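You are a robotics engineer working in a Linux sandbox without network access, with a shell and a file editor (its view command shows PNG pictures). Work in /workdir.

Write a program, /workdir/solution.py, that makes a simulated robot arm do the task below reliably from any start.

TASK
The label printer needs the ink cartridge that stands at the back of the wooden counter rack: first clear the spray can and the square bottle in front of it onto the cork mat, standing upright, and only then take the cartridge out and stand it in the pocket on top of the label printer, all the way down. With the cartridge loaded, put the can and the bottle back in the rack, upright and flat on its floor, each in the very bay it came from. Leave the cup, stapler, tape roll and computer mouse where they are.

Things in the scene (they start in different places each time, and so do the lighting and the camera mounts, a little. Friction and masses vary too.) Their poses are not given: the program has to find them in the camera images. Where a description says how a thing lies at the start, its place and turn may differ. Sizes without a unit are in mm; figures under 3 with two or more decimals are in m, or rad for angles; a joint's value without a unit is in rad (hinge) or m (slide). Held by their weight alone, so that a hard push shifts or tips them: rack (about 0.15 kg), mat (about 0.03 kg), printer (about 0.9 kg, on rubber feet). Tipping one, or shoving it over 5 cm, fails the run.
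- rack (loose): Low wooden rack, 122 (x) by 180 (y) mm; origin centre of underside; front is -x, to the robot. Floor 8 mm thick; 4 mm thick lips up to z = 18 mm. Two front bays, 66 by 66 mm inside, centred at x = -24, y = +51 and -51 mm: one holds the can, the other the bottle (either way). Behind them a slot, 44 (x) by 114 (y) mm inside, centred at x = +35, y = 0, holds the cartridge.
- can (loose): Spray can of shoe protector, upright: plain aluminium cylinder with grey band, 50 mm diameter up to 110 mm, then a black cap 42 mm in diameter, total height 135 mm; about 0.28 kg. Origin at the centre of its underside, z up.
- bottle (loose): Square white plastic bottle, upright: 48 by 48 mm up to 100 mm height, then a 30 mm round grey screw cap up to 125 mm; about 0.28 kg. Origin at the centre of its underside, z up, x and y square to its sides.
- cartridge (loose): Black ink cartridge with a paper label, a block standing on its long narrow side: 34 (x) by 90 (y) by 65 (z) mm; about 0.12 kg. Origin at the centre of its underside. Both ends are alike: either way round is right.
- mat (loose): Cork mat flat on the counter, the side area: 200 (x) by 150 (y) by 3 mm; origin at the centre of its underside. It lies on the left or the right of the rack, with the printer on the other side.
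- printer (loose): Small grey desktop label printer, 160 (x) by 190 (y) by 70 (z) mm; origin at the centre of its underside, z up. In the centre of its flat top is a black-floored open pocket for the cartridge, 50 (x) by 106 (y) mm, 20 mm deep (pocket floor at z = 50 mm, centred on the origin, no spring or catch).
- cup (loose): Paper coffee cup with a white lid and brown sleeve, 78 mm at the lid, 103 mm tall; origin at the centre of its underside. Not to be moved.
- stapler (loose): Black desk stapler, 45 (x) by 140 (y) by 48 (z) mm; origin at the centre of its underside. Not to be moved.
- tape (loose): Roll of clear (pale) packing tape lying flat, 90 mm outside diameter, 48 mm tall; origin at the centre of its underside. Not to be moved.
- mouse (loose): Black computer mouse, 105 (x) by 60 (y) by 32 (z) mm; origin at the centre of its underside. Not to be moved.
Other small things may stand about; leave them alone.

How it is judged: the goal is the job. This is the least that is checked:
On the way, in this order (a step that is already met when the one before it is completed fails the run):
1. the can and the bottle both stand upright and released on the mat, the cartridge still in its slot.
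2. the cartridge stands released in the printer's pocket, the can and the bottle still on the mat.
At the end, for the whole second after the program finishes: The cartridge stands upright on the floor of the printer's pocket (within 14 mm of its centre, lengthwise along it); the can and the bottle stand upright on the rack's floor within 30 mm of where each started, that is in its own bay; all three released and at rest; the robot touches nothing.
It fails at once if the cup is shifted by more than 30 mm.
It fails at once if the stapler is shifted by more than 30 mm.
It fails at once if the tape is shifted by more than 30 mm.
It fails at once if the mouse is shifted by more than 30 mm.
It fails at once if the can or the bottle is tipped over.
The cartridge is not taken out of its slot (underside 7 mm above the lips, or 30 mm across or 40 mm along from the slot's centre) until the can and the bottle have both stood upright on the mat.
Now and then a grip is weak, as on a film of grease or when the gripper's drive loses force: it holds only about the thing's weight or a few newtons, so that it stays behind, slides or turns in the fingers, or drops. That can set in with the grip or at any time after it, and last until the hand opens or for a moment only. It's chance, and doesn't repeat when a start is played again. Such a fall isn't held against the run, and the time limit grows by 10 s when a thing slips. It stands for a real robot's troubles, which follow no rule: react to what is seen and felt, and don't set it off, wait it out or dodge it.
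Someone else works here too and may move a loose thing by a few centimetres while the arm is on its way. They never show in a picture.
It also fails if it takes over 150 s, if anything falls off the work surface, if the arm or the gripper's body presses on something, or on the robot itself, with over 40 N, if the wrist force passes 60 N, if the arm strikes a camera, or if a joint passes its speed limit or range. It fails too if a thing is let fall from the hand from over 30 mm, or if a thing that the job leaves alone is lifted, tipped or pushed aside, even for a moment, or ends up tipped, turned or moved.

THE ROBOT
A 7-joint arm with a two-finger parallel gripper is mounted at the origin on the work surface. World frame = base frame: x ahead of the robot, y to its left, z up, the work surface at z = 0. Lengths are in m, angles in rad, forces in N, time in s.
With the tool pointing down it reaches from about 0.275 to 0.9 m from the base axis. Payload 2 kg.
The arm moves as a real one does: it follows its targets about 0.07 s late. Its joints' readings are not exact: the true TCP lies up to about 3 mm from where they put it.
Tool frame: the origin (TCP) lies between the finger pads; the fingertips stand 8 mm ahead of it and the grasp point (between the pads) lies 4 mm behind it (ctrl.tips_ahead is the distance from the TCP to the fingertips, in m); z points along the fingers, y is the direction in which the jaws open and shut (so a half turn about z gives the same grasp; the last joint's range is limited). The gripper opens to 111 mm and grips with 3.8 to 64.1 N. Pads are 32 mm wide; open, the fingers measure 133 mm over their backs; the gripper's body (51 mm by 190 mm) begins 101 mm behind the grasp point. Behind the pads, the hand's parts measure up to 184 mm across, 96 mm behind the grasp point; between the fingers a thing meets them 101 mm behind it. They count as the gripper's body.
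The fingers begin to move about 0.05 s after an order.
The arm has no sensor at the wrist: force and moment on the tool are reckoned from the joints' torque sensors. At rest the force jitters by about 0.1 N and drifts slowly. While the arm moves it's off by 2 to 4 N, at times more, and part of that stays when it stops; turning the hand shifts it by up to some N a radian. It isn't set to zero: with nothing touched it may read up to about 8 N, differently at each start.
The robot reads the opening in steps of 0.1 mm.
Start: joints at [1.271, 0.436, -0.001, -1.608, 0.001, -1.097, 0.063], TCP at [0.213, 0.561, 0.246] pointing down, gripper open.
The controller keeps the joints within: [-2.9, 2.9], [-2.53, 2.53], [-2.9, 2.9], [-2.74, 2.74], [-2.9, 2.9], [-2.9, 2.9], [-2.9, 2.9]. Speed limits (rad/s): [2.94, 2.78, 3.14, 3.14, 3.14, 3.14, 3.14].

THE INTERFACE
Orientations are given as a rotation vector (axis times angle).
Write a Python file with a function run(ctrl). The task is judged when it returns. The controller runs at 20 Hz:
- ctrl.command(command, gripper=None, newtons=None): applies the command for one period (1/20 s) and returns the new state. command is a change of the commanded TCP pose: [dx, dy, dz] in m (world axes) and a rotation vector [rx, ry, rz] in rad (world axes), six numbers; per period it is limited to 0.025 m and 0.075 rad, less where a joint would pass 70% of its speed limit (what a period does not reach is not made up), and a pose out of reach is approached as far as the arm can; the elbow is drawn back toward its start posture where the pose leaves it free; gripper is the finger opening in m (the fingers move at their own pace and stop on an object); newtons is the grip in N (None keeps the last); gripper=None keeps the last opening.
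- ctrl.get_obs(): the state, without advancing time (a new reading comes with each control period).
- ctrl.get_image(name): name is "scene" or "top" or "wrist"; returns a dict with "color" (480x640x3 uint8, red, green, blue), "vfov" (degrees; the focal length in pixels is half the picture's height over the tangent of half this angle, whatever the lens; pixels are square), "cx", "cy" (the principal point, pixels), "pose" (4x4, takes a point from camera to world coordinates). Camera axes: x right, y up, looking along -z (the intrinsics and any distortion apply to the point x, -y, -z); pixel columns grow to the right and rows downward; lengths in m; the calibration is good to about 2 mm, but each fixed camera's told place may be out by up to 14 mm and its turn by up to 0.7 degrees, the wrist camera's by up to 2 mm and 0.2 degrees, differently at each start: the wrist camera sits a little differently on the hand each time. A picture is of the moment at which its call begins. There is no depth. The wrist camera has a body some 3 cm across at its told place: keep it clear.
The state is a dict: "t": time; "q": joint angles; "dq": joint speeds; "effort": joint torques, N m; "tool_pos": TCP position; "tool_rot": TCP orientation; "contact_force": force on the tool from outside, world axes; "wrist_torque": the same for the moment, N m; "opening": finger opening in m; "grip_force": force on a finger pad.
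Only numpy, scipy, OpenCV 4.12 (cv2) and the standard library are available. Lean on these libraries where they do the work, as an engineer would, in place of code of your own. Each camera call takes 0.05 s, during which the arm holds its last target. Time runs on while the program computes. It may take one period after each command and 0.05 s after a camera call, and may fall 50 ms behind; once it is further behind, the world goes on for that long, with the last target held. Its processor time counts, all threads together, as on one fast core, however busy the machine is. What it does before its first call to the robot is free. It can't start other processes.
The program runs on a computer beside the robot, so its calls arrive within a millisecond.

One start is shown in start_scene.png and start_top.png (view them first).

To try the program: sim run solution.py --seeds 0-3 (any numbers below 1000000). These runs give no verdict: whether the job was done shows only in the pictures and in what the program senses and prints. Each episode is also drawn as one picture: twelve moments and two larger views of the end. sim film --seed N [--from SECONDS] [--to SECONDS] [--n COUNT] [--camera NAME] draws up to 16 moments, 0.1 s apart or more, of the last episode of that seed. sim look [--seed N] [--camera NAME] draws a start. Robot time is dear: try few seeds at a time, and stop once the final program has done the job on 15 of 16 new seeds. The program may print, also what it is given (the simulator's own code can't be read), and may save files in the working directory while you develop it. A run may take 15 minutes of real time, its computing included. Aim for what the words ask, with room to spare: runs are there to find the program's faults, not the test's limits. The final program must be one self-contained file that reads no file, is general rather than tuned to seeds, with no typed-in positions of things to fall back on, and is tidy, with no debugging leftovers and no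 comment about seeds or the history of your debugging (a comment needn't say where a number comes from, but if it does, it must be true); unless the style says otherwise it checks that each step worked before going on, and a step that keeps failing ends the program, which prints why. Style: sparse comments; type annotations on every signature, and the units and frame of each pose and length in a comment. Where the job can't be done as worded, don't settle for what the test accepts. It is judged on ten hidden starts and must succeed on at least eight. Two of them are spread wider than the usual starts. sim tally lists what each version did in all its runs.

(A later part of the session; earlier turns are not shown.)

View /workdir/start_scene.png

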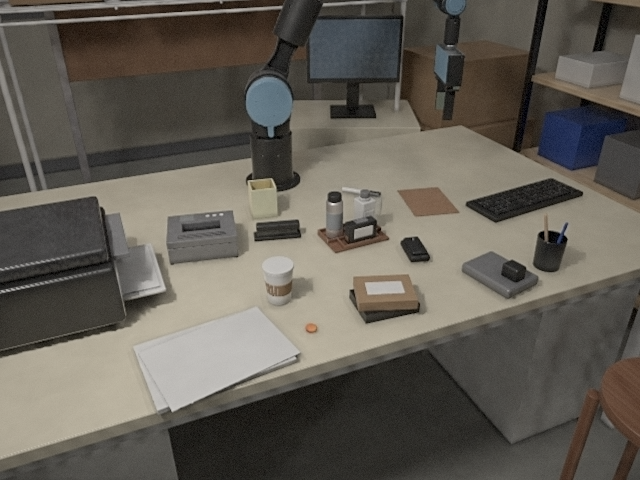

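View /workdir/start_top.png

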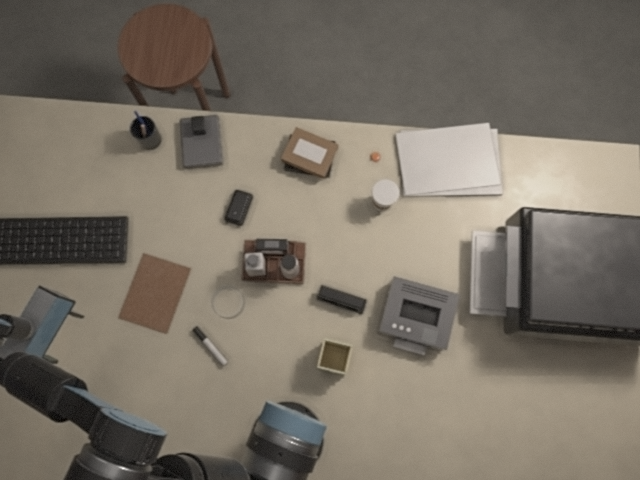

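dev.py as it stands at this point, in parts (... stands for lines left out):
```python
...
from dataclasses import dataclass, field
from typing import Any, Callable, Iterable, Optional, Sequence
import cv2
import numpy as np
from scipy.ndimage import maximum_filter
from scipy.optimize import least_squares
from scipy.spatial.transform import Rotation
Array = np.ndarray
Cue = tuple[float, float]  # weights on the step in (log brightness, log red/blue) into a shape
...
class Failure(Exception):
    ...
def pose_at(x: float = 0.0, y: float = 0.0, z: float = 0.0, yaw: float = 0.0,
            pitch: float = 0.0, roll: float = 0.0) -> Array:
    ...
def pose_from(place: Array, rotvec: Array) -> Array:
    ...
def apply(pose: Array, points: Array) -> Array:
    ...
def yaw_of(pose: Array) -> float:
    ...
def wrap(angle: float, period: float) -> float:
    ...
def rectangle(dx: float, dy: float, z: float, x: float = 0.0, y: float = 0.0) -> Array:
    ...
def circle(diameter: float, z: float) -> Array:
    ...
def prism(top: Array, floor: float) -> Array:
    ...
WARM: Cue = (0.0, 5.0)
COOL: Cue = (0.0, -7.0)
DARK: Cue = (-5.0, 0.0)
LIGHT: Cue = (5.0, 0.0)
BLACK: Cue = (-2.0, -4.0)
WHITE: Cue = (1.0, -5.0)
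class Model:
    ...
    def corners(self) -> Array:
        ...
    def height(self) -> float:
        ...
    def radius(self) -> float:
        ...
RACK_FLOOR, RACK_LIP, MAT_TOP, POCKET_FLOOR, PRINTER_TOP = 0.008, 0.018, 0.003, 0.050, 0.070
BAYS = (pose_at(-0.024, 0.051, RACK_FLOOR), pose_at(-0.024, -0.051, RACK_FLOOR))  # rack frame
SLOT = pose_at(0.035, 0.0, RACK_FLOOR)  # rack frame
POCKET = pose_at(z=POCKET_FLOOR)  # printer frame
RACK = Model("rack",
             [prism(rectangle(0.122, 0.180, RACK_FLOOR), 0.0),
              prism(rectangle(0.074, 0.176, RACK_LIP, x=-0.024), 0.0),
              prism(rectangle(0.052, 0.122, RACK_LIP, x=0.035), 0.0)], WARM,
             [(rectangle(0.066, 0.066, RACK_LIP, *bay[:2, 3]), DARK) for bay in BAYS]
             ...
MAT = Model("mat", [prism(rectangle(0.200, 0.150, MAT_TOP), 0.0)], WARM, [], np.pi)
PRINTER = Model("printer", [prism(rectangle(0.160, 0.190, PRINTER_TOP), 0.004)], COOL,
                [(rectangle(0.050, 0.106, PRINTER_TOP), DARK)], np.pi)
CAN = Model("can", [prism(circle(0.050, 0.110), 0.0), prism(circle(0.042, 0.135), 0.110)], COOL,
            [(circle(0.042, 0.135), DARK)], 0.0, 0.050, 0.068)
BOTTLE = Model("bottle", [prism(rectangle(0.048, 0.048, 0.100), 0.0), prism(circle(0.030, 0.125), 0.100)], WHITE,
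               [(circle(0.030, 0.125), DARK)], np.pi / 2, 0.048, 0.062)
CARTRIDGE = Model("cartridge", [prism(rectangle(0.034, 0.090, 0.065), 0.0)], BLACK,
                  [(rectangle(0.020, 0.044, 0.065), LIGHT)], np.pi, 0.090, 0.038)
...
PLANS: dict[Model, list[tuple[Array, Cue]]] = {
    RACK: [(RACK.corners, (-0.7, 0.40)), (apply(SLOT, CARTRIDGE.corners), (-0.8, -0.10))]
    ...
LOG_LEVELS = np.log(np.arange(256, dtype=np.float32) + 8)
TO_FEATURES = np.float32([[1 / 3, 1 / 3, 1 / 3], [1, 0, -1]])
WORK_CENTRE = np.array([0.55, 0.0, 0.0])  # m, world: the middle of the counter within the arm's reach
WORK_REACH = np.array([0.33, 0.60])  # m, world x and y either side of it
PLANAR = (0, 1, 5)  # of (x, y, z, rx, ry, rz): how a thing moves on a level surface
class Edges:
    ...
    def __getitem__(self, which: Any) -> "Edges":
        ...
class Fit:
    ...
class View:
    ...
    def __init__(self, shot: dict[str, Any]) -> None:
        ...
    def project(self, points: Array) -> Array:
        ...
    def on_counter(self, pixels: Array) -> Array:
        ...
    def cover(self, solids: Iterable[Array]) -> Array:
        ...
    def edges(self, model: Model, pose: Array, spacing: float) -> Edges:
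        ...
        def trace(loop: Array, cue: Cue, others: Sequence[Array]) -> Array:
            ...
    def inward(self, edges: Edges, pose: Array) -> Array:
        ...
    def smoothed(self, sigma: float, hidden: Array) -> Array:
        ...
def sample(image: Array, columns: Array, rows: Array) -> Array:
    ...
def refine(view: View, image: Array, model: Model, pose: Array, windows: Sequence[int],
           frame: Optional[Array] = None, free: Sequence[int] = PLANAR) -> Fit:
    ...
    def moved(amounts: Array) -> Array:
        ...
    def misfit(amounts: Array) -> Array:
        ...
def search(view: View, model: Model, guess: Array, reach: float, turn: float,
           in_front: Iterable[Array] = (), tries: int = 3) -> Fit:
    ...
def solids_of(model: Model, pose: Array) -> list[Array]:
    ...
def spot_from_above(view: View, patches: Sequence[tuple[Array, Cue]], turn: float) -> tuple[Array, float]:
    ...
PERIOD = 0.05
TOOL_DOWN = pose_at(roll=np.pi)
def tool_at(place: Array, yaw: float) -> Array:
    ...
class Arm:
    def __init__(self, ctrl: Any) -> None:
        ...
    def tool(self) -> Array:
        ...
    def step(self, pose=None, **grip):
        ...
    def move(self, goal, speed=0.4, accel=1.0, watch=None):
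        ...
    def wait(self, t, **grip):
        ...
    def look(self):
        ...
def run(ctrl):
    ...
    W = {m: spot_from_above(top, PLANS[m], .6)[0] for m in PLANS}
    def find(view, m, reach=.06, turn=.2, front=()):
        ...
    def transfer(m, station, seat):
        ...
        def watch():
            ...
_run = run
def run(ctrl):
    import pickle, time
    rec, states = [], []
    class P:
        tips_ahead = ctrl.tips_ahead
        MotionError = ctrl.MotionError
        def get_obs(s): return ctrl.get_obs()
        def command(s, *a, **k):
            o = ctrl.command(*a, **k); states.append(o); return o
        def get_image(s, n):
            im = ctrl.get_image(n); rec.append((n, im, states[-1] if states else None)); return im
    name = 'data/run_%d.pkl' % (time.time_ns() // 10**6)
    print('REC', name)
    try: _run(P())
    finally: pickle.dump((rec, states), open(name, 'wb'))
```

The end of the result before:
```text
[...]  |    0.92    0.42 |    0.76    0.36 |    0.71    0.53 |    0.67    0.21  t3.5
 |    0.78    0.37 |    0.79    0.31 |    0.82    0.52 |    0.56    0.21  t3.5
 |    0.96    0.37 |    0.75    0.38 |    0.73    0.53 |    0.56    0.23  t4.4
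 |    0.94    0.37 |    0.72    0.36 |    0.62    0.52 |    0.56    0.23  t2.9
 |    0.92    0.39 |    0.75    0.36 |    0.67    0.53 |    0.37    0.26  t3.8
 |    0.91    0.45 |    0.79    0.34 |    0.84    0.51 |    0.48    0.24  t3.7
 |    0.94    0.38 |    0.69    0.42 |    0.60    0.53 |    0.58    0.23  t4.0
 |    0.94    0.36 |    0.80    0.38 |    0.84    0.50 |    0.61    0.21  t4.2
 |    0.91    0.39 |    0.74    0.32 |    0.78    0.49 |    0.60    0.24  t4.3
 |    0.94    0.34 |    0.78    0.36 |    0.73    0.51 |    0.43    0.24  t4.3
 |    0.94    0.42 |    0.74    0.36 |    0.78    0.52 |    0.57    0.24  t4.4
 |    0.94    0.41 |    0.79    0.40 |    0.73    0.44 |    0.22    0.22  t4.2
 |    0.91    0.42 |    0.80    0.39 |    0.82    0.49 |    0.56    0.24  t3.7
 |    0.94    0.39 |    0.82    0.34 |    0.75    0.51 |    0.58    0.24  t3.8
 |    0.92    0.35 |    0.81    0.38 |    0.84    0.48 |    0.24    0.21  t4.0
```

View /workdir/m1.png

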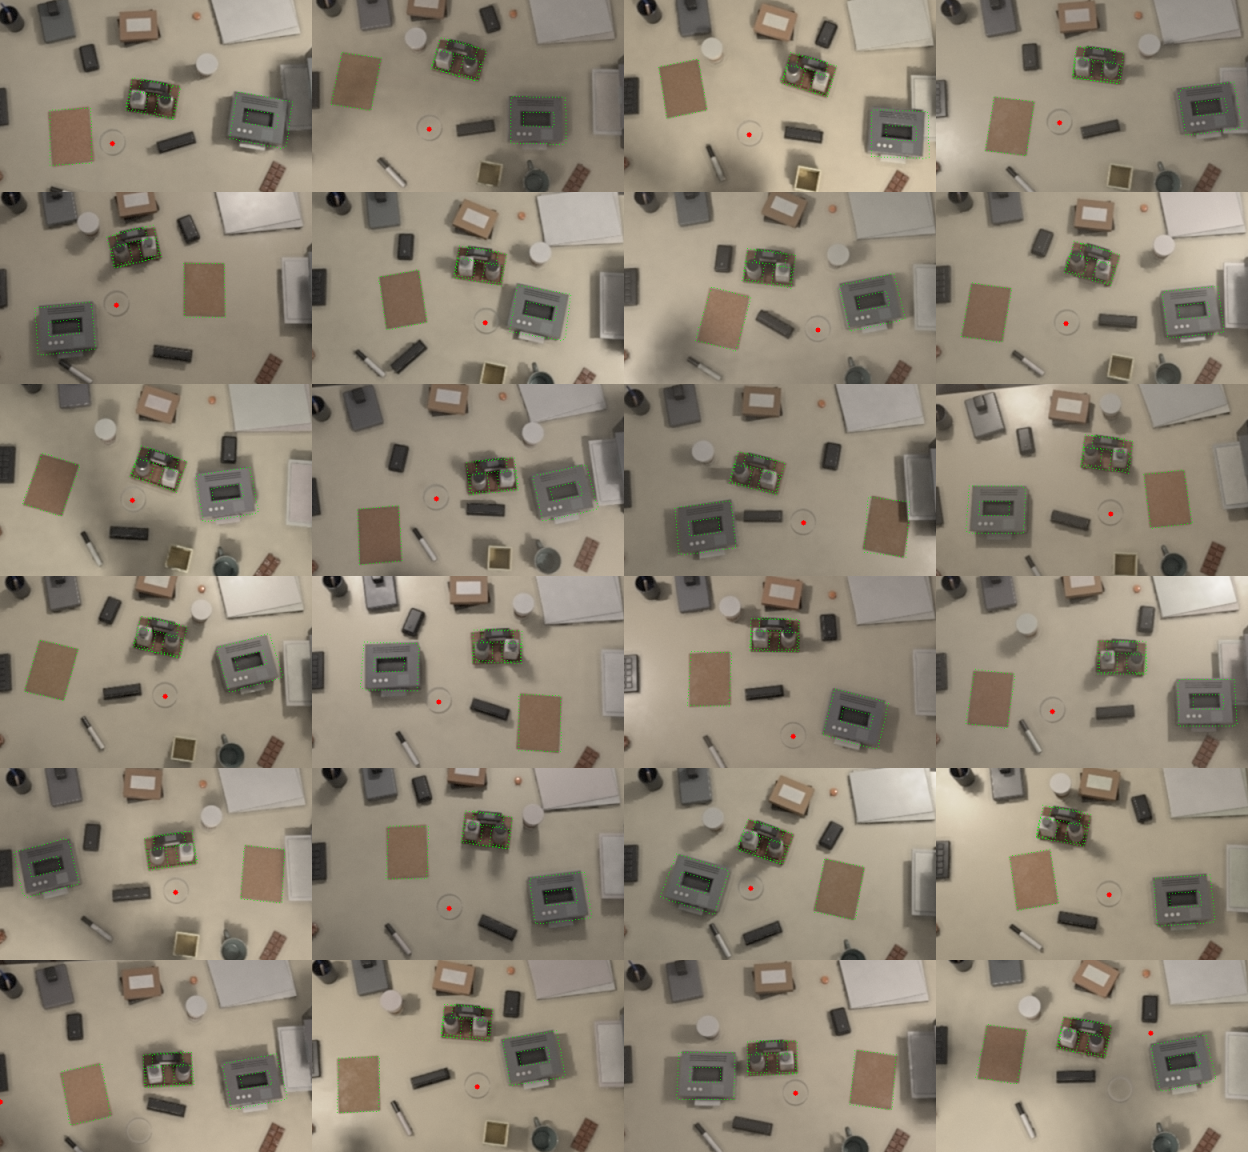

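```bash
cd /workdir; sed -i '/print("   match/d' p1.py
cat > p2.py <<'E'


# ---------------------------------------------------------------- route planning

CARRY_LOW = 0.086  # m, world z of a carried thing's underside: over the printer, the cartridge and the tape
CARRY_HIGH = 0.160  # m, the same where no route leads round the tall things


class Counter:
    """Plan of what stands on the counter, from the overhead picture."""
    CELL = 0.004  # m

    def __init__(self, top: View, known: Iterable[Array], tape: Array, offset: Array) -> None:
        """known are solids (m) and tape a pose, as the picture has them; offset (m) corrects that to world."""
        self.origin = WORK_CENTRE[:2] - WORK_REACH - 0.1  # m, world x and y of the first cell
        cells = np.indices((2 * (WORK_REACH + 0.1) / self.CELL).astype(int)).transpose(1, 2, 0)
        places = np.dstack([self.origin + cells * self.CELL, np.zeros(cells.shape[:2])])
        columns, rows = top.project(places - offset).transpose(2, 0, 1)
        plan = sample(top.smoothed(1.0, cv2.dilate(top.cover(known), np.ones((5, 5)))), columns, rows)
        brightness, warmth = (plan - np.nanmedian(plan, axis=(0, 1))).transpose(2, 0, 1)
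        odd = (np.abs(warmth) > 0.08) | (brightness < -0.75)
        self.clutter = cv2.morphologyEx(odd.astype(np.uint8), cv2.MORPH_OPEN, np.ones((3, 3)))
        self.tape = apply(tape, TAPE) + offset  # m, world

    def clearance(self, base: Array, solids: Iterable[Array], places: Array) -> Array:
        """Level distance (m) from world places (m) to the marked cells of base and to the solids."""
        marked = base.copy()
        for solid in solids:
            cells = ((solid[:, :2] - self.origin) / self.CELL).round().astype(np.int32)
            cv2.fillConvexPoly(marked, cv2.convexHull(cells[:, ::-1].copy()), 1)
        distance = cv2.distanceTransform(1 - marked, cv2.DIST_L2, 5) * self.CELL
        cells = ((places[..., :2] - self.origin) / self.CELL).round().astype(int).clip(0, np.array(base.shape) - 1)
        return distance[cells[..., 0], cells[..., 1]]

    def route(self, model: Model, start: Array, goal: Array, tall: list[Array], low: list[Array]) -> Array:
        """Rows of x, y, z (m, world) and yaw (rad) for the thing between two poses.

        The route bows to keep away from the clutter and the tall solids, and less so from the low ones.
        """
        along = np.linspace(0, 1, 60)[:, None]
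        span = np.linalg.norm((goal - start)[:2, 3])
        bows = np.mgrid[-8:9, -8:9].reshape(2, -1).T[:, None] * span / 12
        paths = start[:2, 3] + along * (goal - start)[:2, 3] + 2 * along * (1 - along) * bows
        yaws = yaw_of(start) + along * wrap(yaw_of(goal) - yaw_of(start), 2 * np.pi)
        rim = model.solids[0][model.solids[0][:, 2] == 0]
        rim = np.r_[rim[::1 + len(rim) // 16], np.zeros((1, 3))]
        footprints = paths[:, :, None] + np.array([apply(pose_at(yaw=yaw), rim)[:, :2] for yaw in yaws.ravel()])
        to_tall = self.clearance(self.clutter, tall, footprints).min(axis=2)
        to_low = self.clearance(np.zeros_like(self.clutter), low + [self.tape], footprints).min(axis=2)
        blocked = to_tall.min(axis=1) < 0.008
        cramped = (np.linalg.norm(paths, axis=2) < MIN_RADIUS).any(axis=1)
        toll = 1 + 20 * (1 - to_tall / 0.045).clip(0) ** 2 + 3 * (1 - to_low / 0.02).clip(0)
        costs = (np.linalg.norm(np.diff(paths, axis=1), axis=2) * toll[:, 1:]).sum(axis=1) + 5 * blocked + 10 * cramped
        best = costs.argmin()
        return np.c_[paths[best], np.full(len(along), CARRY_HIGH if blocked[best] else CARRY_LOW), yaws]


# ---------------------------------------------------------------- arm and hand

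PERIOD = 0.05  # s
MIN_RADIUS = 0.285  # m, nearest the TCP goes to the base axis
TOOL_DOWN = pose_at(roll=np.pi)
GRIP_FORCE = 35.0  # N


def row_of(pose: Array) -> Array:
    """x, y, z (m, world) and yaw (rad) of a pose."""
    return np.r_[pose[:3, 3], yaw_of(pose)]


def paced(rows: Array, speed: float, accel: float, period: float) -> Iterator[Array]:
    """Poses, one each period (s), along rows of x, y, z (m, world) and yaw (rad), from rest to rest.

    speed (m/s) and accel (m/s^2) are not exceeded; a radian of yaw counts as 0.33 m.
    """
    steps = np.diff(rows, axis=0)
    along = np.r_[0, np.cumsum(np.maximum(np.linalg.norm(steps[:, :3], axis=1), 0.33 * np.abs(steps[:, 3])) + 1e-9)]
    ramp = min(speed / accel, np.sqrt(along[-1] / accel))
    duration = along[-1] / (accel * ramp) + ramp
    times = np.linspace(0, duration, int(duration / period) + 3)[1:-1]
    rates = np.minimum(ramp, np.minimum(times, duration - times))
    for done in np.cumsum(rates) / rates.sum() * along[-1]:
        yield pose_at(*(np.interp(done, along, column) for column in rows.T))


class Arm:
    """The robot: its commanded and its measured tool pose, its fingers and its wrist camera."""

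    def __init__(self, ctrl: Any) -> None:
        self.ctrl = ctrl
        self.state = ctrl.get_obs()
        self.target = self.tool
        self.mount = np.linalg.inv(self.tool) @ ctrl.get_image("wrist")["pose"]  # camera, tool frame

    @property
    def tool(self) -> Array:
        return pose_from(self.state["tool_pos"], self.state["tool_rot"])

    def step(self, tool: Array, **fingers: float) -> None:
        """Head for the tool pose for one period."""
        shift = tool[:3, 3] - self.target[:3, 3]
        turn = Rotation.from_matrix(tool[:3, :3] @ self.target[:3, :3].T).as_rotvec()
        change = np.r_[shift, turn] / max(1.0, np.linalg.norm(shift) / 0.0245, np.linalg.norm(turn) / 0.073)
        heading = Rotation.from_rotvec(change[3:]) * Rotation.from_matrix(self.target[:3, :3])
        self.target = pose_from(self.target[:3, 3] + change[:3], heading.as_rotvec())
        self.state = self.ctrl.command(change, **fingers)

    def wait(self, seconds: float, **fingers: float) -> None:
        for _ in range(round(seconds / PERIOD)):
            self.step(self.target, **fingers)

    def settle(self) -> None:
        """Wait until the tool has come to its target."""
        for waited in range(20):
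            self.step(self.target)
            if waited >= 2 and np.linalg.norm((self.tool - self.target)[:3, 3]) < 0.0015:
                return
        if np.linalg.norm((self.tool - self.target)[:3, 3]) > 0.01:
            raise Failure("the arm cannot get to where it is sent")

    def travel(self, x: float, y: float, z: float, yaw: float) -> None:
        """Take the empty hand, pointing down, to a place (m, world) and yaw (rad), rising first if need be."""
        start = row_of(self.target)
        if start[2] < min(z, HOVER) - 0.002:
            self.follow(np.array([start, [*start[:2], min(z, HOVER), start[3]]]), 0.3)
            start = row_of(self.target)
        rows = np.linspace(start, [x, y, z, yaw], 30)
        rows[:, :2] *= np.maximum(1, MIN_RADIUS / np.linalg.norm(rows[:, :2], axis=1, keepdims=True))
        self.follow(rows, 0.4)
        self.settle()

    def follow(self, rows: Array, speed: float) -> None:
        """Move the tool, pointing down, along rows of x, y, z (m, world) and yaw (rad) at speed (m/s)."""
        for pose in paced(rows, speed, 0.9, PERIOD):
            self.step(pose @ TOOL_DOWN)

    def feel_down(self, depth: float, speed: float, force: float) -> bool:
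        """Lower the tool by depth (m) at speed (m/s); stop and say so if the upward force jumps by force (N)."""
        start = self.target
        felt = [self.state["contact_force"][2]]
        for pose in paced(np.array([[0, 0, 0, 0], [0, 0, -depth, 0]]), speed, 0.4, PERIOD):
            self.step(pose @ start)
            felt.append(self.state["contact_force"][2])
            if felt[-1] - np.mean(felt[-7:-1]) > force:
                self.step(pose_at(z=self.tool[2, 3] - self.target[2, 3]) @ self.target)
                return True
        return False

    def look(self) -> View:
        """A wrist picture, with the fingers and the gripper's body masked."""
        view = View(self.ctrl.get_image("wrist"))
        side = self.state["opening"] / 2 + 0.0055
        hand = [prism(rectangle(0.032, 0.011, self.ctrl.tips_ahead, y=y), -0.1) for y in (side, -side)]
        hand.append(rectangle(0.3, 0.6, -0.105, x=-0.128))  # m, tool frame
        view.hidden = view.cover(apply(self.tool_in(view), part) for part in hand)
        return view

    def tool_in(self, view: View) -> Array:
        """The tool's pose when a wrist picture was taken."""
        return view.pose @ np.linalg.inv(self.mount)


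class Hold:
    """A thing in the fingers, tracked for sliding and turning against a picture taken when it was gripped."""

    def __init__(self, arm: Arm, model: Model) -> None:
        self.arm, self.model = arm, model
        slides, tilts = np.meshgrid(np.arange(-0.008, model.height - model.grip_height + 0.008, 0.002),
                                    np.linspace(-0.3, 0.3, 31))
        self.options = np.c_[slides.ravel(), tilts.ravel()]  # m down the thing's axis, rad about the jaws' axis
        self.seen = int(np.linalg.norm(self.options, axis=1).argmin())
        self.shift = np.zeros(2)  # the option that the arm's moves allow for
        self.match = 1.0
        view = arm.look()
        tool = arm.tool_in(view)
        points = self.surface(view, tool @ self.grip(self.shift))
        pixels = np.array([view.project(apply(tool @ self.grip(option), points)) for option in self.options])
        self.columns, self.rows = pixels.astype(np.float32).transpose(2, 0, 1)
        self.reference = self.patterns(view)[self.seen]

    def grip(self, shift: Array) -> Array:
        """The thing's pose in the tool frame after a slide (m) and a tilt (rad)."""
        return pose_from([0, 0, 0], [0, shift[1], 0]) @ pose_from([0, 0, self.model.grip_height + shift[0]], [np.pi, 0, 0])

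    def surface(self, view: View, pose: Array) -> Array:
        """Points (m, thing's frame) on the thing's visible surface."""
        inside = cv2.erode(view.cover(solids_of(self.model, pose)) & (1 - view.hidden), np.ones((17, 17)))
        pixels = 5 * np.argwhere(inside[::5, ::5])[:, ::-1]
        eye = apply(np.linalg.inv(pose), view.pose[:3, 3])
        rays = np.c_[pixels, np.ones(len(pixels))] @ np.linalg.inv((view.matrix @ pose)[:, :3]).T
        depth = np.full(len(rays), np.inf)
        for solid in self.model.solids:
            planes = ConvexHull(solid).equations
            slopes = rays @ planes[:, :3].T
            crossings = -(planes[:, :3] @ eye + planes[:, 3]) / (slopes + 1e-12)
            entry = np.where(slopes < 0, crossings, -np.inf).max(axis=1)
            hit = entry < np.where(slopes > 0, crossings, np.inf).min(axis=1)
            depth[hit] = np.minimum(depth, entry)[hit]
        return (eye + rays * depth[:, None])[np.isfinite(depth)]

    def patterns(self, view: View) -> Array:
        """For each option, the normalised brightness at the surface points."""
        values = np.nan_to_num(sample(cv2.GaussianBlur(view.features[..., 0], (0, 0), 2.0), self.columns, self.rows))
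        values -= values.mean(axis=1, keepdims=True)
        return values / np.linalg.norm(values, axis=1, keepdims=True)

    def watch(self) -> View:
        """Take a picture and update how the thing sits in the fingers."""
        if self.arm.state["opening"] < 0.02:
            raise Dropped
        view = self.arm.look()
        matches = self.patterns(view) @ self.reference
        best = int((matches - 0.3 * np.abs(self.options[:, 1])).argmax())
        if matches[best] > max(0.6, matches[self.seen] + 0.04):
            self.seen = best
        self.match = float(matches[self.seen])
        return view

    @property
    def slipped(self) -> bool:
        slide, tilt = self.options[self.seen]
        return abs(slide) > 0.007 or abs(tilt) > 0.1

    @property
    def pose(self) -> Array:
        """Where the thing is."""
        return self.arm.tool @ self.grip(self.options[self.seen])

    @property
    def row(self) -> Array:
        """x, y, z (m, world) and yaw (rad) to which the thing has been sent."""
        return row_of(self.arm.target @ self.grip(self.shift))

    def step(self, pose: Array) -> None:
        """Head the thing for the pose for two periods, easing into any change in how it sits."""
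        self.shift += (self.options[self.seen] - self.shift).clip([-0.008, -0.04], [0.008, 0.04])
        self.arm.step(pose @ np.linalg.inv(self.grip(self.shift)))
        self.watch()

    def follow(self, rows: Array, speed: float) -> None:
        """Move the thing along rows of x, y, z (m, world) and yaw (rad) at speed (m/s)."""
        for pose in paced(rows, speed, 0.5, 2 * PERIOD):
            self.step(pose)
        for _ in range(10):
            self.step(pose_at(*rows[-1]))
            if np.allclose(self.shift, self.options[self.seen]):
                break


# ---------------------------------------------------------------- the job

HOVER = 0.180  # m, world z of the TCP when the empty hand passes over things
SURVEY = 0.230  # m, world z of the TCP for a first look
STAND_BACK = pose_at(x=-0.060)  # tool's level frame: puts the wrist camera about over a thing
FOUND = 0.40  # least quality of a fit that is believed
ATTEMPTS = 5


@dataclass(frozen=True, eq=False)
class Seat:
    """A place where a thing is to stand."""
    name: str
    station: Model
    pose: Array  # station's frame
    rim: float  # m above the seat: what the thing may catch on
    slack: float  # m either way in the seat's x and y within which the thing counts as on it


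class Job:
    def __init__(self, ctrl: Any) -> None:
        self.arm = Arm(ctrl)
        self.poses: dict[Model, Array] = {}
        self.seats: dict[Model, Seat] = {}
        self.counter = self.survey(View(ctrl.get_image("top")))

    def say(self, text: str) -> None:
        print(f"{self.arm.state['t']:6.1f} s  {text}")

    def survey(self, top: View) -> Counter:
        """Spot the three stations from above, confirm each with the wrist camera, and map the rest."""
        taken = np.zeros_like(top.hidden)
        spotted, known, offsets = {}, [], []
        for model, turn in ((MAT, np.pi / 2), (RACK, 0.9), (PRINTER, np.pi / 2)):
            spotted[model] = spot_from_above(top, PLANS[model], turn, taken, count=3)
            taken |= top.cover(solids_of(model, spotted[model][0]))
        tape = spot_from_above(top, TAPE_PLAN, 0.0, taken)[0]
        for model in sorted((MAT, PRINTER), key=lambda model: -spotted[model][0][1, 3]) + [RACK]:
            for rough in spotted[model]:
                view = self.look_over(rough)
                fit = search(view, model, rough, 0.08, 0.3, tries=5)
                if fit.quality > 0.5:
                    break
            else:
                raise Failure(f"cannot find the {model.name}")
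            self.poses[model] = fit.pose
            known += [apply(rough, corners) for corners, _ in PLANS[model]]
            offsets.append((fit.pose - rough)[:3, 3])
        self.identify_contents(view)
        return Counter(top, known, tape, np.median(offsets, axis=0))

    def look_over(self, pose: Array, height: float = SURVEY) -> View:
        """A wrist picture from about straight over the pose, with the TCP at height (m, world z)."""
        yaw = yaw_of(pose)
        self.arm.travel(*(pose_at(*pose[:3, 3], yaw) @ STAND_BACK)[:2, 3], height, yaw)
        return self.arm.look()

    def identify_contents(self, view: View) -> None:
        """Find which bay holds the can and which the bottle."""
        rack = self.poses[RACK]
        options = [{model: (bay, search(view, model, rack @ bay, 0.012, 0.3 * bool(model.symmetry)))
                    for model, bay in zip((CAN, BOTTLE), bays)} for bays in (BAYS, BAYS[::-1])]
        for model, (bay, fit) in max(options, key=lambda both: sum(fit.quality for _, fit in both.values())).items():
            self.poses[model] = fit.pose if model.symmetry else pose_at(*fit.pose[:3, 3], yaw_of(rack))
            self.seats[model] = Seat("bay", RACK, bay, RACK_LIP - RACK_FLOOR, 0.011)
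        self.poses[CARTRIDGE] = rack @ SLOT
        self.seats[CARTRIDGE] = Seat("slot", RACK, SLOT, RACK_LIP - RACK_FLOOR, 0.014)

    def solids(self, models: Iterable[Model]) -> list[Array]:
        """Corners (m, world) of the things' convex parts."""
        return [solid for model in models for solid in solids_of(model, self.poses[model])]

    def find(self, view: View, model: Model) -> bool:
        """Update the thing's pose from the picture, allowing for someone having moved it; False if not seen."""
        guess = self.poses[model]
        heights = {load: self.poses[load][2, 3] + load.height for load in LOADS}
        in_front = self.solids(load for load in LOADS if heights[load] > heights.get(model, 0.0))
        turns = bool(model.symmetry)
        fit = search(view, model, guess, 0.012, 0.1 * turns, in_front)
        if fit.quality < 0.75:
            far = search(view, model, guess, 0.07, 0.4 * turns, in_front, tries=5)
            fit = far if far.quality > fit.quality + 0.1 else fit
        if fit.quality < FOUND:
            return False
        self.poses[model] = fit.pose if turns else pose_at(*fit.pose[:3, 3], yaw_of(guess))
        for load, seat in self.seats.items():
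            if seat.station is model:
                self.poses[load] = fit.pose @ np.linalg.inv(guess) @ self.poses[load]
        return True

    def support_at(self, place: Array) -> tuple[float, float]:
        """World z (m) of what is under a world place (m), and the height (m) of the rims about it."""
        for station, half_x, half_y, floor, rim in ((PRINTER, 0.015, 0.020, POCKET_FLOOR, PRINTER_TOP),
                                                    (PRINTER, 0.080, 0.095, PRINTER_TOP, PRINTER_TOP),
                                                    (RACK, 0.061, 0.090, RACK_FLOOR, RACK_LIP),
                                                    (MAT, 0.100, 0.075, MAT_TOP, MAT_TOP)):
            if (np.abs(apply(np.linalg.inv(self.poses[station]), place)[:2]) < (half_x, half_y)).all():
                return floor, rim - floor
        return 0.0, 0.0

    def recover(self, model: Model) -> None:
        """Look for a thing that is not where it should be."""
        self.seats.pop(model, None)
        place, yaw = self.poses[model][:3, 3], yaw_of(self.poses[model])
        view = self.look_over(self.poses[model], SURVEY + 0.05)
        in_front = self.solids(load for load in (CAN, BOTTLE) if load is not model)
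        floors = {self.support_at(place + [x, y, 0])[0] for x in (-0.06, 0, 0.06) for y in (-0.06, 0, 0.06)}
        fits = [search(view, model, pose_at(*place[:2], floor, yaw), 0.15, model.symmetry / 2, in_front, tries=6)
                for floor in {PRINTER_TOP if floor >= POCKET_FLOOR else MAT_TOP for floor in floors}]
        fit = max(fits, key=lambda fit: fit.quality)
        if fit.quality < FOUND:
            raise Failure(f"the {model.name} does not stand upright anywhere near where it was lost")
        place = fit.pose[:3, 3]
        self.poses[model] = pose_at(*place[:2], self.support_at(place)[0], yaw_of(fit.pose) if model.symmetry else yaw)

    def pick(self, model: Model) -> Optional[Hold]:
        """Grip the thing where it stands; None if that did not work."""
        arm = self.arm
        arm.step(arm.target, gripper=self.clear_opening(model))
        for _ in range(4):
            x, y, floor, yaw = row_of(self.poses[model])
            arm.travel(x, y, max(HOVER, floor + model.height + 0.035), yaw)
            if not self.find(arm.look(), model):
                self.say(f"the {model.name} is not where it was")
                self.recover(model)
            elif np.linalg.norm((row_of(self.poses[model]) - [x, y, floor, yaw]) * [1, 1, 1, 0.05]) < 0.008:
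                break
        else:
            return None
        x, y, floor, yaw = row_of(self.poses[model])
        above = floor + model.height + 0.025
        arm.follow(np.array([row_of(arm.target), [x, y, above, yaw]]), 0.25)
        arm.settle()
        if arm.feel_down(above - floor - model.grip_height, 0.08, 8.0):
            self.say(f"the fingers met something on the way down to the {model.name}")
            return None
        arm.settle()
        arm.wait(0.45, gripper=0.0, newtons=GRIP_FORCE)
        if abs(arm.state["opening"] - model.grip_width) > 0.004:
            self.say(f"the fingers stopped at {1000 * arm.state['opening']:.0f} mm, which is not the {model.name}")
            arm.wait(0.5, gripper=self.clear_opening(model))
            return None
        self.seats.pop(model, None)
        return Hold(arm, model)

    @staticmethod
    def clear_opening(model: Model) -> float:
        """Finger opening (m) with which the hand passes the thing and its neighbours."""
        return min(model.grip_width + 0.032, 0.111)

    def route(self, hold: Hold, seat: Seat) -> Array:
        """Rows of x, y, z (m, world) and yaw (rad) from where the thing is to above the seat."""
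        others = [load for load in LOADS if load is not hold.model]
        tall = [load for load in others if self.poses[load][2, 3] + load.height > CARRY_LOW - 0.008]
        low = [load for load in others if load not in tall] + [RACK, PRINTER]
        return self.counter.route(hold.model, pose_at(*hold.row), self.poses[seat.station] @ seat.pose,
                                  self.solids(tall), self.solids(low))

    def lift(self, hold: Hold, height: float) -> bool:
        """Raise the thing's underside to height (m, world z); False as soon as it slips."""
        start, tool = hold.row, self.arm.target
        for pose in paced(np.array([[0, 0, 0, 0], [0, 0, height - start[2], 0]]), 0.15, 0.4, 2 * PERIOD):
            self.arm.step(pose @ tool)
            hold.watch()
            if hold.slipped:
                return False
        return True

    def sight(self, hold: Hold, station: Model) -> bool:
        """Update a station's pose while holding a thing."""
        self.arm.settle()
        view = hold.watch()
        self.poses[hold.model] = hold.pose
        return self.find(view, station)

    def carry(self, hold: Hold, seat: Seat) -> None:
        """Bring the lifted thing straight over the seat."""
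        rows = self.route(hold, seat)
        if any(other.station is seat.station and load is not CARTRIDGE for load, other in self.seats.items()):
            # A tall neighbour stands there: stop short, in case it has been moved.
            far = np.linalg.norm(rows[:, :2] - rows[-1, :2], axis=1) > 0.09
            if far.sum() > 5:
                hold.follow(np.r_[[hold.row], rows[far]], 0.2)
                self.sight(hold, seat.station)
                rows = self.route(hold, seat)
        for _ in range(ATTEMPTS):
            if rows[0, 2] > hold.row[2] + 0.005:
                hold.follow(np.array([hold.row, rows[0]]), 0.15)
            rows[:, 2] = max(rows[0, 2], hold.row[2])
            hold.follow(rows, 0.2)
            if not self.sight(hold, seat.station):
                self.say(f"no clear view of the {seat.station.name}; stepping back")
                back = pose_at(*rows[-1, :2], CARRY_HIGH, rows[-1, 3])
                hold.follow(np.array([hold.row, row_of(back), row_of(back @ STAND_BACK)]), 0.15)
                self.sight(hold, seat.station)
            elif np.linalg.norm((self.poses[seat.station] @ seat.pose)[:2, 3] - rows[-1, :2]) < 0.006:
                return
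            rows = self.route(hold, seat)
        raise Failure(f"cannot line the {hold.model.name} up with its {seat.name}")

    def lower(self, hold: Hold, goal: Array, rim: float) -> bool:
        """Lower the thing onto the goal pose past rims rim (m) high; False if it is stopped above it."""
        hold.shift = hold.options[hold.seen].copy()
        start, end = hold.row, row_of(goal)
        above = end + [0, 0, rim + 0.008, 0]
        if start[2] > above[2]:
            hold.follow(np.array([start, [*end[:2], max(start[2] - 0.01, above[2]), end[3]], above]), 0.15)
        self.arm.settle()
        touched = self.arm.feel_down(max(hold.row[2] - end[2], 0.0) + 0.008, 0.018, 2.5)
        hold.watch()
        self.poses[hold.model] = pose_at(*hold.row[:2], *end[2:])
        return not touched or hold.pose[2, 3] - end[2] < max(0.006, rim / 2) or rim == 0

    def deliver(self, hold: Hold, seat: Seat) -> bool:
        """Move the gripped thing to the seat; False if it slipped at once and has been set down again."""
        origin = self.poses[hold.model]
        if not self.lift(hold, max(self.route(hold, seat)[0, 2], origin[2, 3] + 0.03)):
            self.say(f"the {hold.model.name} slips in the fingers; setting it down to grip it again")
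            self.lower(hold, origin, self.support_at(origin[:3, 3])[1])
            return False
        for _ in range(3):
            self.carry(hold, seat)
            if hold.slipped:
                self.say(f"the {hold.model.name} has slipped on the way; allowing for that")
            if self.lower(hold, self.poses[seat.station] @ seat.pose, seat.rim):
                break
            self.say(f"the {hold.model.name} caught on the rim of its {seat.name}")
            hold.follow(np.array([hold.row, hold.row * [1, 1, 0, 1] + [0, 0, CARRY_LOW, 0]]), 0.15)
        else:
            raise Failure(f"the {hold.model.name} does not go down into its {seat.name}")
        return True

    def is_seated(self, model: Model, seat: Seat) -> bool:
        """Whether the released thing is seen to stand upright on the seat."""
        view = self.look_over(self.poses[model], max(HOVER, self.poses[model][2, 3] + model.height + 0.035))
        if not (self.find(view, model) and self.find(view, seat.station)):
            return False
        offset = np.linalg.inv(self.poses[seat.station] @ seat.pose) @ self.poses[model]
        return bool(np.abs(offset[:2, 3]).max() < seat.slack)

    def transfer(self, model: Model, seat: Seat) -> None:
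        """Stand the thing on the seat, trying again after a slip, a drop or a miss."""
        for _ in range(ATTEMPTS):
            hold = self.pick(model)
            if hold is None:
                continue
            try:
                delivered = self.deliver(hold, seat)
            except Dropped:
                self.say(f"the {model.name} has dropped")
                self.poses[model] = pose_at(*hold.row)
                self.arm.travel(*row_of(self.arm.target)[:2], SURVEY, yaw_of(self.arm.target))
                self.arm.wait(0.4, gripper=self.clear_opening(model))
                self.recover(model)
                delivered = abs(self.poses[model][2, 3] - seat.pose[2, 3]) < 0.001
            else:
                self.arm.wait(0.4, gripper=self.clear_opening(model))
            if delivered and self.is_seated(model, seat):
                self.seats[model] = seat
                self.say(f"the {model.name} stands in its {seat.name}")
                return
        raise Failure(f"the {model.name} is still not in its {seat.name} after {ATTEMPTS} attempts")

    def work(self) -> None:
        """Nearer thing to the farther spot first, and back in reverse: neither has to pass the other."""
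        bays = {model: self.seats[model] for model in (CAN, BOTTLE)}
        mat, rack = self.poses[MAT], self.poses[RACK]
        order = sorted(bays, key=lambda model: np.linalg.norm((self.poses[model] - mat)[:2, 3]))
        towards = np.sign(apply(np.linalg.inv(mat), rack[:3, 3]))
        for model, x in zip(order, (-0.052, 0.052)):
            spot = pose_at(towards[0] * x, towards[1] * 0.010, MAT_TOP)
            self.transfer(model, Seat("place on the mat", MAT, spot, 0.0, 0.018))
        self.transfer(CARTRIDGE, Seat("pocket", PRINTER, POCKET, PRINTER_TOP - POCKET_FLOOR, 0.010))
        for model in reversed(order):
            self.transfer(model, bays[model])
        self.say("done")


def run(ctrl: Any) -> None:
    try:
        Job(ctrl).work()
    except Failure as failure:
        print(f"stopped: {failure}")
E
cat > mkdev.sh <<'E'
cat p1.py p2.py > solution.py
cat solution.py rec.py $1 > dev.py
E
cat > rec.py <<'E'


_run, _search, _watch, _route, _feel = run, search, Hold.watch, Counter.route, Arm.feel_down
LOG, ST = [], []
def log(s): LOG.append('%6.2f %s' % (ST[-1]['t'] if ST else 0, s))
def search(view, model, guess, reach, turn, *a, **k):
    f = _search(view, model, guess, reach, turn, *a, **k)
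    log('fit %-9s r%.3f q%.2f %s yaw %.3f d %s' % (model.name, reach, f.quality, f.pose[:3, 3].round(4), yaw_of(f.pose), ((f.pose - guess)[:2, 3] * 1000).round(1)))
    return f
def watch(s):
    v = _watch(s); o = s.arm.state
    log('hold %s m%.2f open %.4f g%.1f z%.3f fz%.1f' % (s.options[s.seen].round(3), s.match, o['opening'], o['grip_force'], o['tool_pos'][2], o['contact_force'][2])); return v
Hold.watch = watch
ROUTES = []
def route(s, *a):
    r = _route(s, *a); ROUTES.append((s.clutter, s.origin, s.tape, r)); log('route z%.3f' % r[0, 2]); return r
Counter.route = route
def feel(s, d, sp, f):
    z = s.target[2, 3] - d; r = _feel(s, d, sp, f); log('feel %s left %.1f mm' % (r, 1000 * (s.tool[2, 3] - z))); return r
Arm.feel_down = feel
HOOK = []
def run(ctrl):
    import pickle, time
    rec = []
    class P:
        tips_ahead = ctrl.tips_ahead
        def get_obs(s): return ctrl.get_obs()
        def command(s, c, **k):
            for h in HOOK: c, k = h(c, k)
            o = ctrl.command(c, **k); ST.append(o); return o
        def get_image(s, n):
            im = ctrl.get_image(n); rec.append((n, dict(im), ST[-1] if ST else None)); return im
    name = 'data/run_%d' % (time.time_ns() // 10**6)
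    print('REC', name)
    try: _run(P())
    finally:
        for r in rec: r[1]['color'] = cv2.imencode('.jpg', r[1]['color'], [1, 93, cv2.IMWRITE_JPEG_SAMPLING_FACTOR, cv2.IMWRITE_JPEG_SAMPLING_FACTOR_444])[1]
        pickle.dump((rec, (ST, ROUTES)), open(name + '.pkl', 'wb')); open(name.replace('run_', 'log_') + '.txt', 'w').write('\n'.join(LOG) + '\n')
E
sh mkdev.sh; time sim run dev.py --seeds 5; grep -v hold $(ls data/log_* | tail -1); grep hold $(ls data/log_* | tail -1) | awk 'NR%6==0'
```

```text
seed 5: ran (111.36 s, 6.61 s of it while the program computed)
  peaks (forces smoothed over 0.04 s; joint_speed as a share of its limit): {'wrist_N': 41.74, 'joint_speed': 0.66}
  printed:
    REC data/run_1799222907453
      30.8 s  the bottle stands in its place on the mat
      50.1 s  the can stands in its place on the mat
      68.8 s  the cartridge stands in its pocket
      89.2 s  the can stands in its bay
     109.3 s  the bottle stands in its bay
     109.3 s  done
seed 5 drawn, picture: /workdir/pics/film_27_5.png
1 run
  5.12 fit printer   r0.080 q0.68 [0.5543 0.3035 0.    ] yaw 0.103 d [ 0.5 -7.2]
  8.60 fit mat       r0.080 q0.99 [ 0.4375 -0.2025  0.    ] yaw 0.040 d [10.   0.6]
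 12.11 fit rack      r0.080 q0.58 [0.6498 0.0294 0.    ] yaw -0.121 d [1.7 2. ]
 12.11 fit can       r0.012 q0.64 [0.6298 0.081  0.008 ] yaw -0.425 d [-2.4 -1.9]
 12.11 fit bottle    r0.012 q0.65 [ 0.618  -0.0146  0.008 ] yaw -0.178 d [-1.9  3.8]
 12.11 fit can       r0.012 q0.36 [ 0.6192 -0.0135  0.008 ] yaw -0.672 d [-0.7  4.9]
 12.11 fit bottle    r0.012 q0.29 [0.6257 0.0689 0.008 ] yaw -0.087 d [ -6.4 -14. ]
 15.79 fit bottle    r0.012 q0.61 [ 0.6179 -0.0162  0.008 ] yaw -0.195 d [-0.1 -1.6]
 15.79 fit bottle    r0.070 q0.61 [ 0.6179 -0.0162  0.008 ] yaw -0.195 d [-0.1 -1.6]
 21.94 feel False left 0.7 mm
 22.54 route z0.086
 23.44 route z0.086
 25.74 fit mat       r0.012 q0.99 [ 0.4375 -0.2026  0.    ] yaw 0.039 d [-0.  -0.1]
 27.34 feel True left 12.0 mm
 30.84 fit bottle    r0.012 q0.76 [ 0.3846 -0.1958  0.003 ] yaw 0.023 d [-0.6 -1.2]
 30.84 fit mat       r0.012 q1.00 [ 0.438  -0.2021  0.    ] yaw 0.039 d [0.4 0.5]
 34.10 fit can       r0.012 q0.64 [0.6303 0.0806 0.008 ] yaw -0.518 d [ 0.6 -0.4]
 34.10 fit can       r0.070 q0.64 [0.6303 0.0806 0.008 ] yaw -0.518 d [ 0.6 -0.4]
 40.11 feel False left 0.7 mm
 40.71 route z0.086
 41.61 route z0.086
 43.61 fit mat       r0.012 q0.91 [ 0.4382 -0.202   0.    ] yaw 0.039 d [0.2 0.1]
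 43.61 route z0.086
 44.81 fit mat       r0.012 q0.96 [ 0.4378 -0.2029  0.    ] yaw 0.038 d [-0.4 -0.9]
 46.61 feel True left 7.9 mm
 50.11 fit can       r0.012 q0.84 [ 0.4887 -0.1925  0.003 ] yaw 0.146 d [-0.6 -1.5]
 50.11 fit mat       r0.012 q1.00 [ 0.4377 -0.2027  0.    ] yaw 0.041 d [-0.1  0.2]
 53.31 fit cartridge r0.012 q0.84 [0.687  0.0295 0.008 ] yaw -0.119 d [2.4 4.3]
 58.76 feel False left 0.7 mm
 59.36 route z0.086
 60.26 route z0.086
 62.56 fit printer   r0.012 q0.59 [0.5557 0.3029 0.    ] yaw 0.118 d [ 1.3 -0.7]
 62.56 fit printer   r0.070 q0.59 [0.5557 0.3029 0.    ] yaw 0.118 d [ 1.3 -0.7]
 65.28 feel True left 8.6 mm
 68.83 fit cartridge r0.012 q0.68 [0.5539 0.3014 0.05  ] yaw 0.147 d [-1.8 -1.5]
 68.83 fit cartridge r0.070 q0.68 [0.5539 0.3014 0.05  ] yaw 0.147 d [-1.8 -1.5]
 68.83 fit printer   r0.012 q0.60 [0.5545 0.3036 0.    ] yaw 0.101 d [-1.1  0.7]
 68.83 fit printer   r0.070 q0.61 [0.5545 0.3036 0.    ] yaw 0.101 d [-1.1  0.7]
 73.28 fit can       r0.012 q0.67 [ 0.489  -0.1927  0.003 ] yaw -0.193 d [ 0.3 -0.3]
 73.28 fit can       r0.070 q0.67 [ 0.489  -0.1927  0.003 ] yaw -0.193 d [ 0.3 -0.3]
 79.33 feel False left 0.7 mm
 79.93 route z0.086
 80.93 route z0.086
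 83.43 fit rack      r0.012 q0.81 [0.65   0.0283 0.    ] yaw -0.117 d [ 0.2 -1. ]
 85.73 feel True left 7.8 mm
 89.23 fit can       r0.012 q0.80 [0.6312 0.0819 0.008 ] yaw -0.349 d [-0.9  0.1]
 89.23 fit rack      r0.012 q0.89 [0.6499 0.0291 0.    ] yaw -0.116 d [-0.1  0.8]
 92.50 fit bottle    r0.012 q0.67 [ 0.3852 -0.1961  0.003 ] yaw 0.013 d [0.9 0.4]
 92.50 fit bottle    r0.070 q0.67 [ 0.3852 -0.1961  0.003 ] yaw 0.013 d [0.9 0.4]
 98.61 feel False left 0.7 mm
 99.21 route z0.086
100.21 route z0.086
102.01 fit rack      r0.012 q0.90 [0.6493 0.0287 0.    ] yaw -0.116 d [-0.6 -0.4]
102.01 route z0.086
103.27 fit rack      r0.012 q0.76 [0.6492 0.0278 0.    ] yaw -0.114 d [-0.1 -0.9]
105.77 feel True left 4.2 mm
109.27 fit bottle    r0.012 q0.64 [ 0.6195 -0.0218  0.008 ] yaw -0.120 d [-0.1 -1.7]
109.27 fit bottle    r0.070 q0.64 [ 0.6195 -0.0218  0.008 ] yaw -0.120 d [-0.1 -1.7]
109.27 fit rack      r0.012 q0.99 [0.6493 0.0286 0.    ] yaw -0.115 d [0.1 0.8]
 23.14 hold [0. 0.] m0.90 open 0.0479 g34.9 z0.125 fz-5.5
 23.74 hold [0. 0.] m0.92 open 0.0479 g34.9 z0.153 fz-2.6
 24.34 hold [-0.004  0.   ] m0.72 open 0.0479 g34.9 z0.151 fz-3.3
 24.94 hold [-0.004  0.   ] m0.55 open 0.0479 g34.9 z0.151 fz-3.6
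 25.54 hold [-0.004  0.   ] m0.49 open 0.0479 g34.9 z0.150 fz-3.2
 26.24 hold [-0.004  0.   ] m0.47 open 0.0479 g34.9 z0.117 fz-2.5
 27.34 hold [-0.004  0.   ] m0.48 open 0.0478 g35.0 z0.071 fz43.2
 41.31 hold [0. 0.] m0.96 open 0.0494 g35.0 z0.131 fz-4.1
 41.91 hold [0. 0.] m0.95 open 0.0494 g35.0 z0.159 fz-2.9
 42.51 hold [0. 0.] m0.89 open 0.0494 g35.0 z0.161 fz-2.4
 43.11 hold [0. 0.] m0.82 open 0.0494 g35.0 z0.161 fz-3.5
 43.81 hold [0. 0.] m0.82 open 0.0494 g35.0 z0.161 fz-3.6
 44.41 hold [0. 0.] m0.82 open 0.0494 g35.0 z0.160 fz-3.1
 45.11 hold [0. 0.] m0.82 open 0.0494 g35.0 z0.151 fz-0.6
 45.71 hold [0. 0.] m0.83 open 0.0494 g35.0 z0.087 fz-3.4
 59.76 hold [0. 0.] m0.96 open 0.0899 g35.0 z0.071 fz-3.7
 60.36 hold [0. 0.] m0.87 open 0.0899 g35.0 z0.129 fz-1.4
 60.96 hold [0. 0.] m0.93 open 0.0899 g35.0 z0.129 fz-1.3
 61.56 hold [0.   0.04] m0.91 open 0.0899 g35.0 z0.128 fz-2.7
 62.16 hold [0.   0.04] m0.93 open 0.0899 g35.0 z0.128 fz-3.3
 63.28 hold [0.   0.04] m0.93 open 0.0899 g35.0 z0.123 fz-2.0
 80.33 hold [0. 0.] m1.00 open 0.0494 g35.0 z0.095 fz-3.8
 80.93 hold [0. 0.] m1.00 open 0.0494 g35.0 z0.158 fz-3.1
 81.53 hold [0. 0.] m0.99 open 0.0494 g35.0 z0.160 fz-3.6
 82.13 hold [0. 0.] m0.97 open 0.0494 g35.0 z0.161 fz-2.7
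 82.73 hold [0. 0.] m0.94 open 0.0494 g35.0 z0.161 fz-4.6
 83.43 hold [0. 0.] m0.94 open 0.0494 g35.0 z0.160 fz-2.1
 84.03 hold [0. 0.] m0.92 open 0.0494 g35.0 z0.116 fz-2.3
 99.41 hold [0. 0.] m1.00 open 0.0478 g35.0 z0.074 fz-4.2
100.01 hold [0. 0.] m1.00 open 0.0478 g35.0 z0.139 fz-3.6
100.61 hold [0. 0.] m0.99 open 0.0478 g35.0 z0.154 fz-2.8
101.21 hold [0. 0.] m0.96 open 0.0478 g35.0 z0.154 fz-5.1
101.81 hold [0. 0.] m0.87 open 0.0478 g35.0 z0.154 fz-2.8
102.57 hold [0.004 0.   ] m0.83 open 0.0478 g35.0 z0.155 fz-5.6
103.27 hold [0.004 0.   ] m0.77 open 0.0478 g35.0 z0.158 fz-3.4
103.87 hold [0.004 0.   ] m0.75 open 0.0478 g35.0 z0.114 fz-3.7

real	3m4.059s
user	0m0.047s
sys	0m0.009s
```

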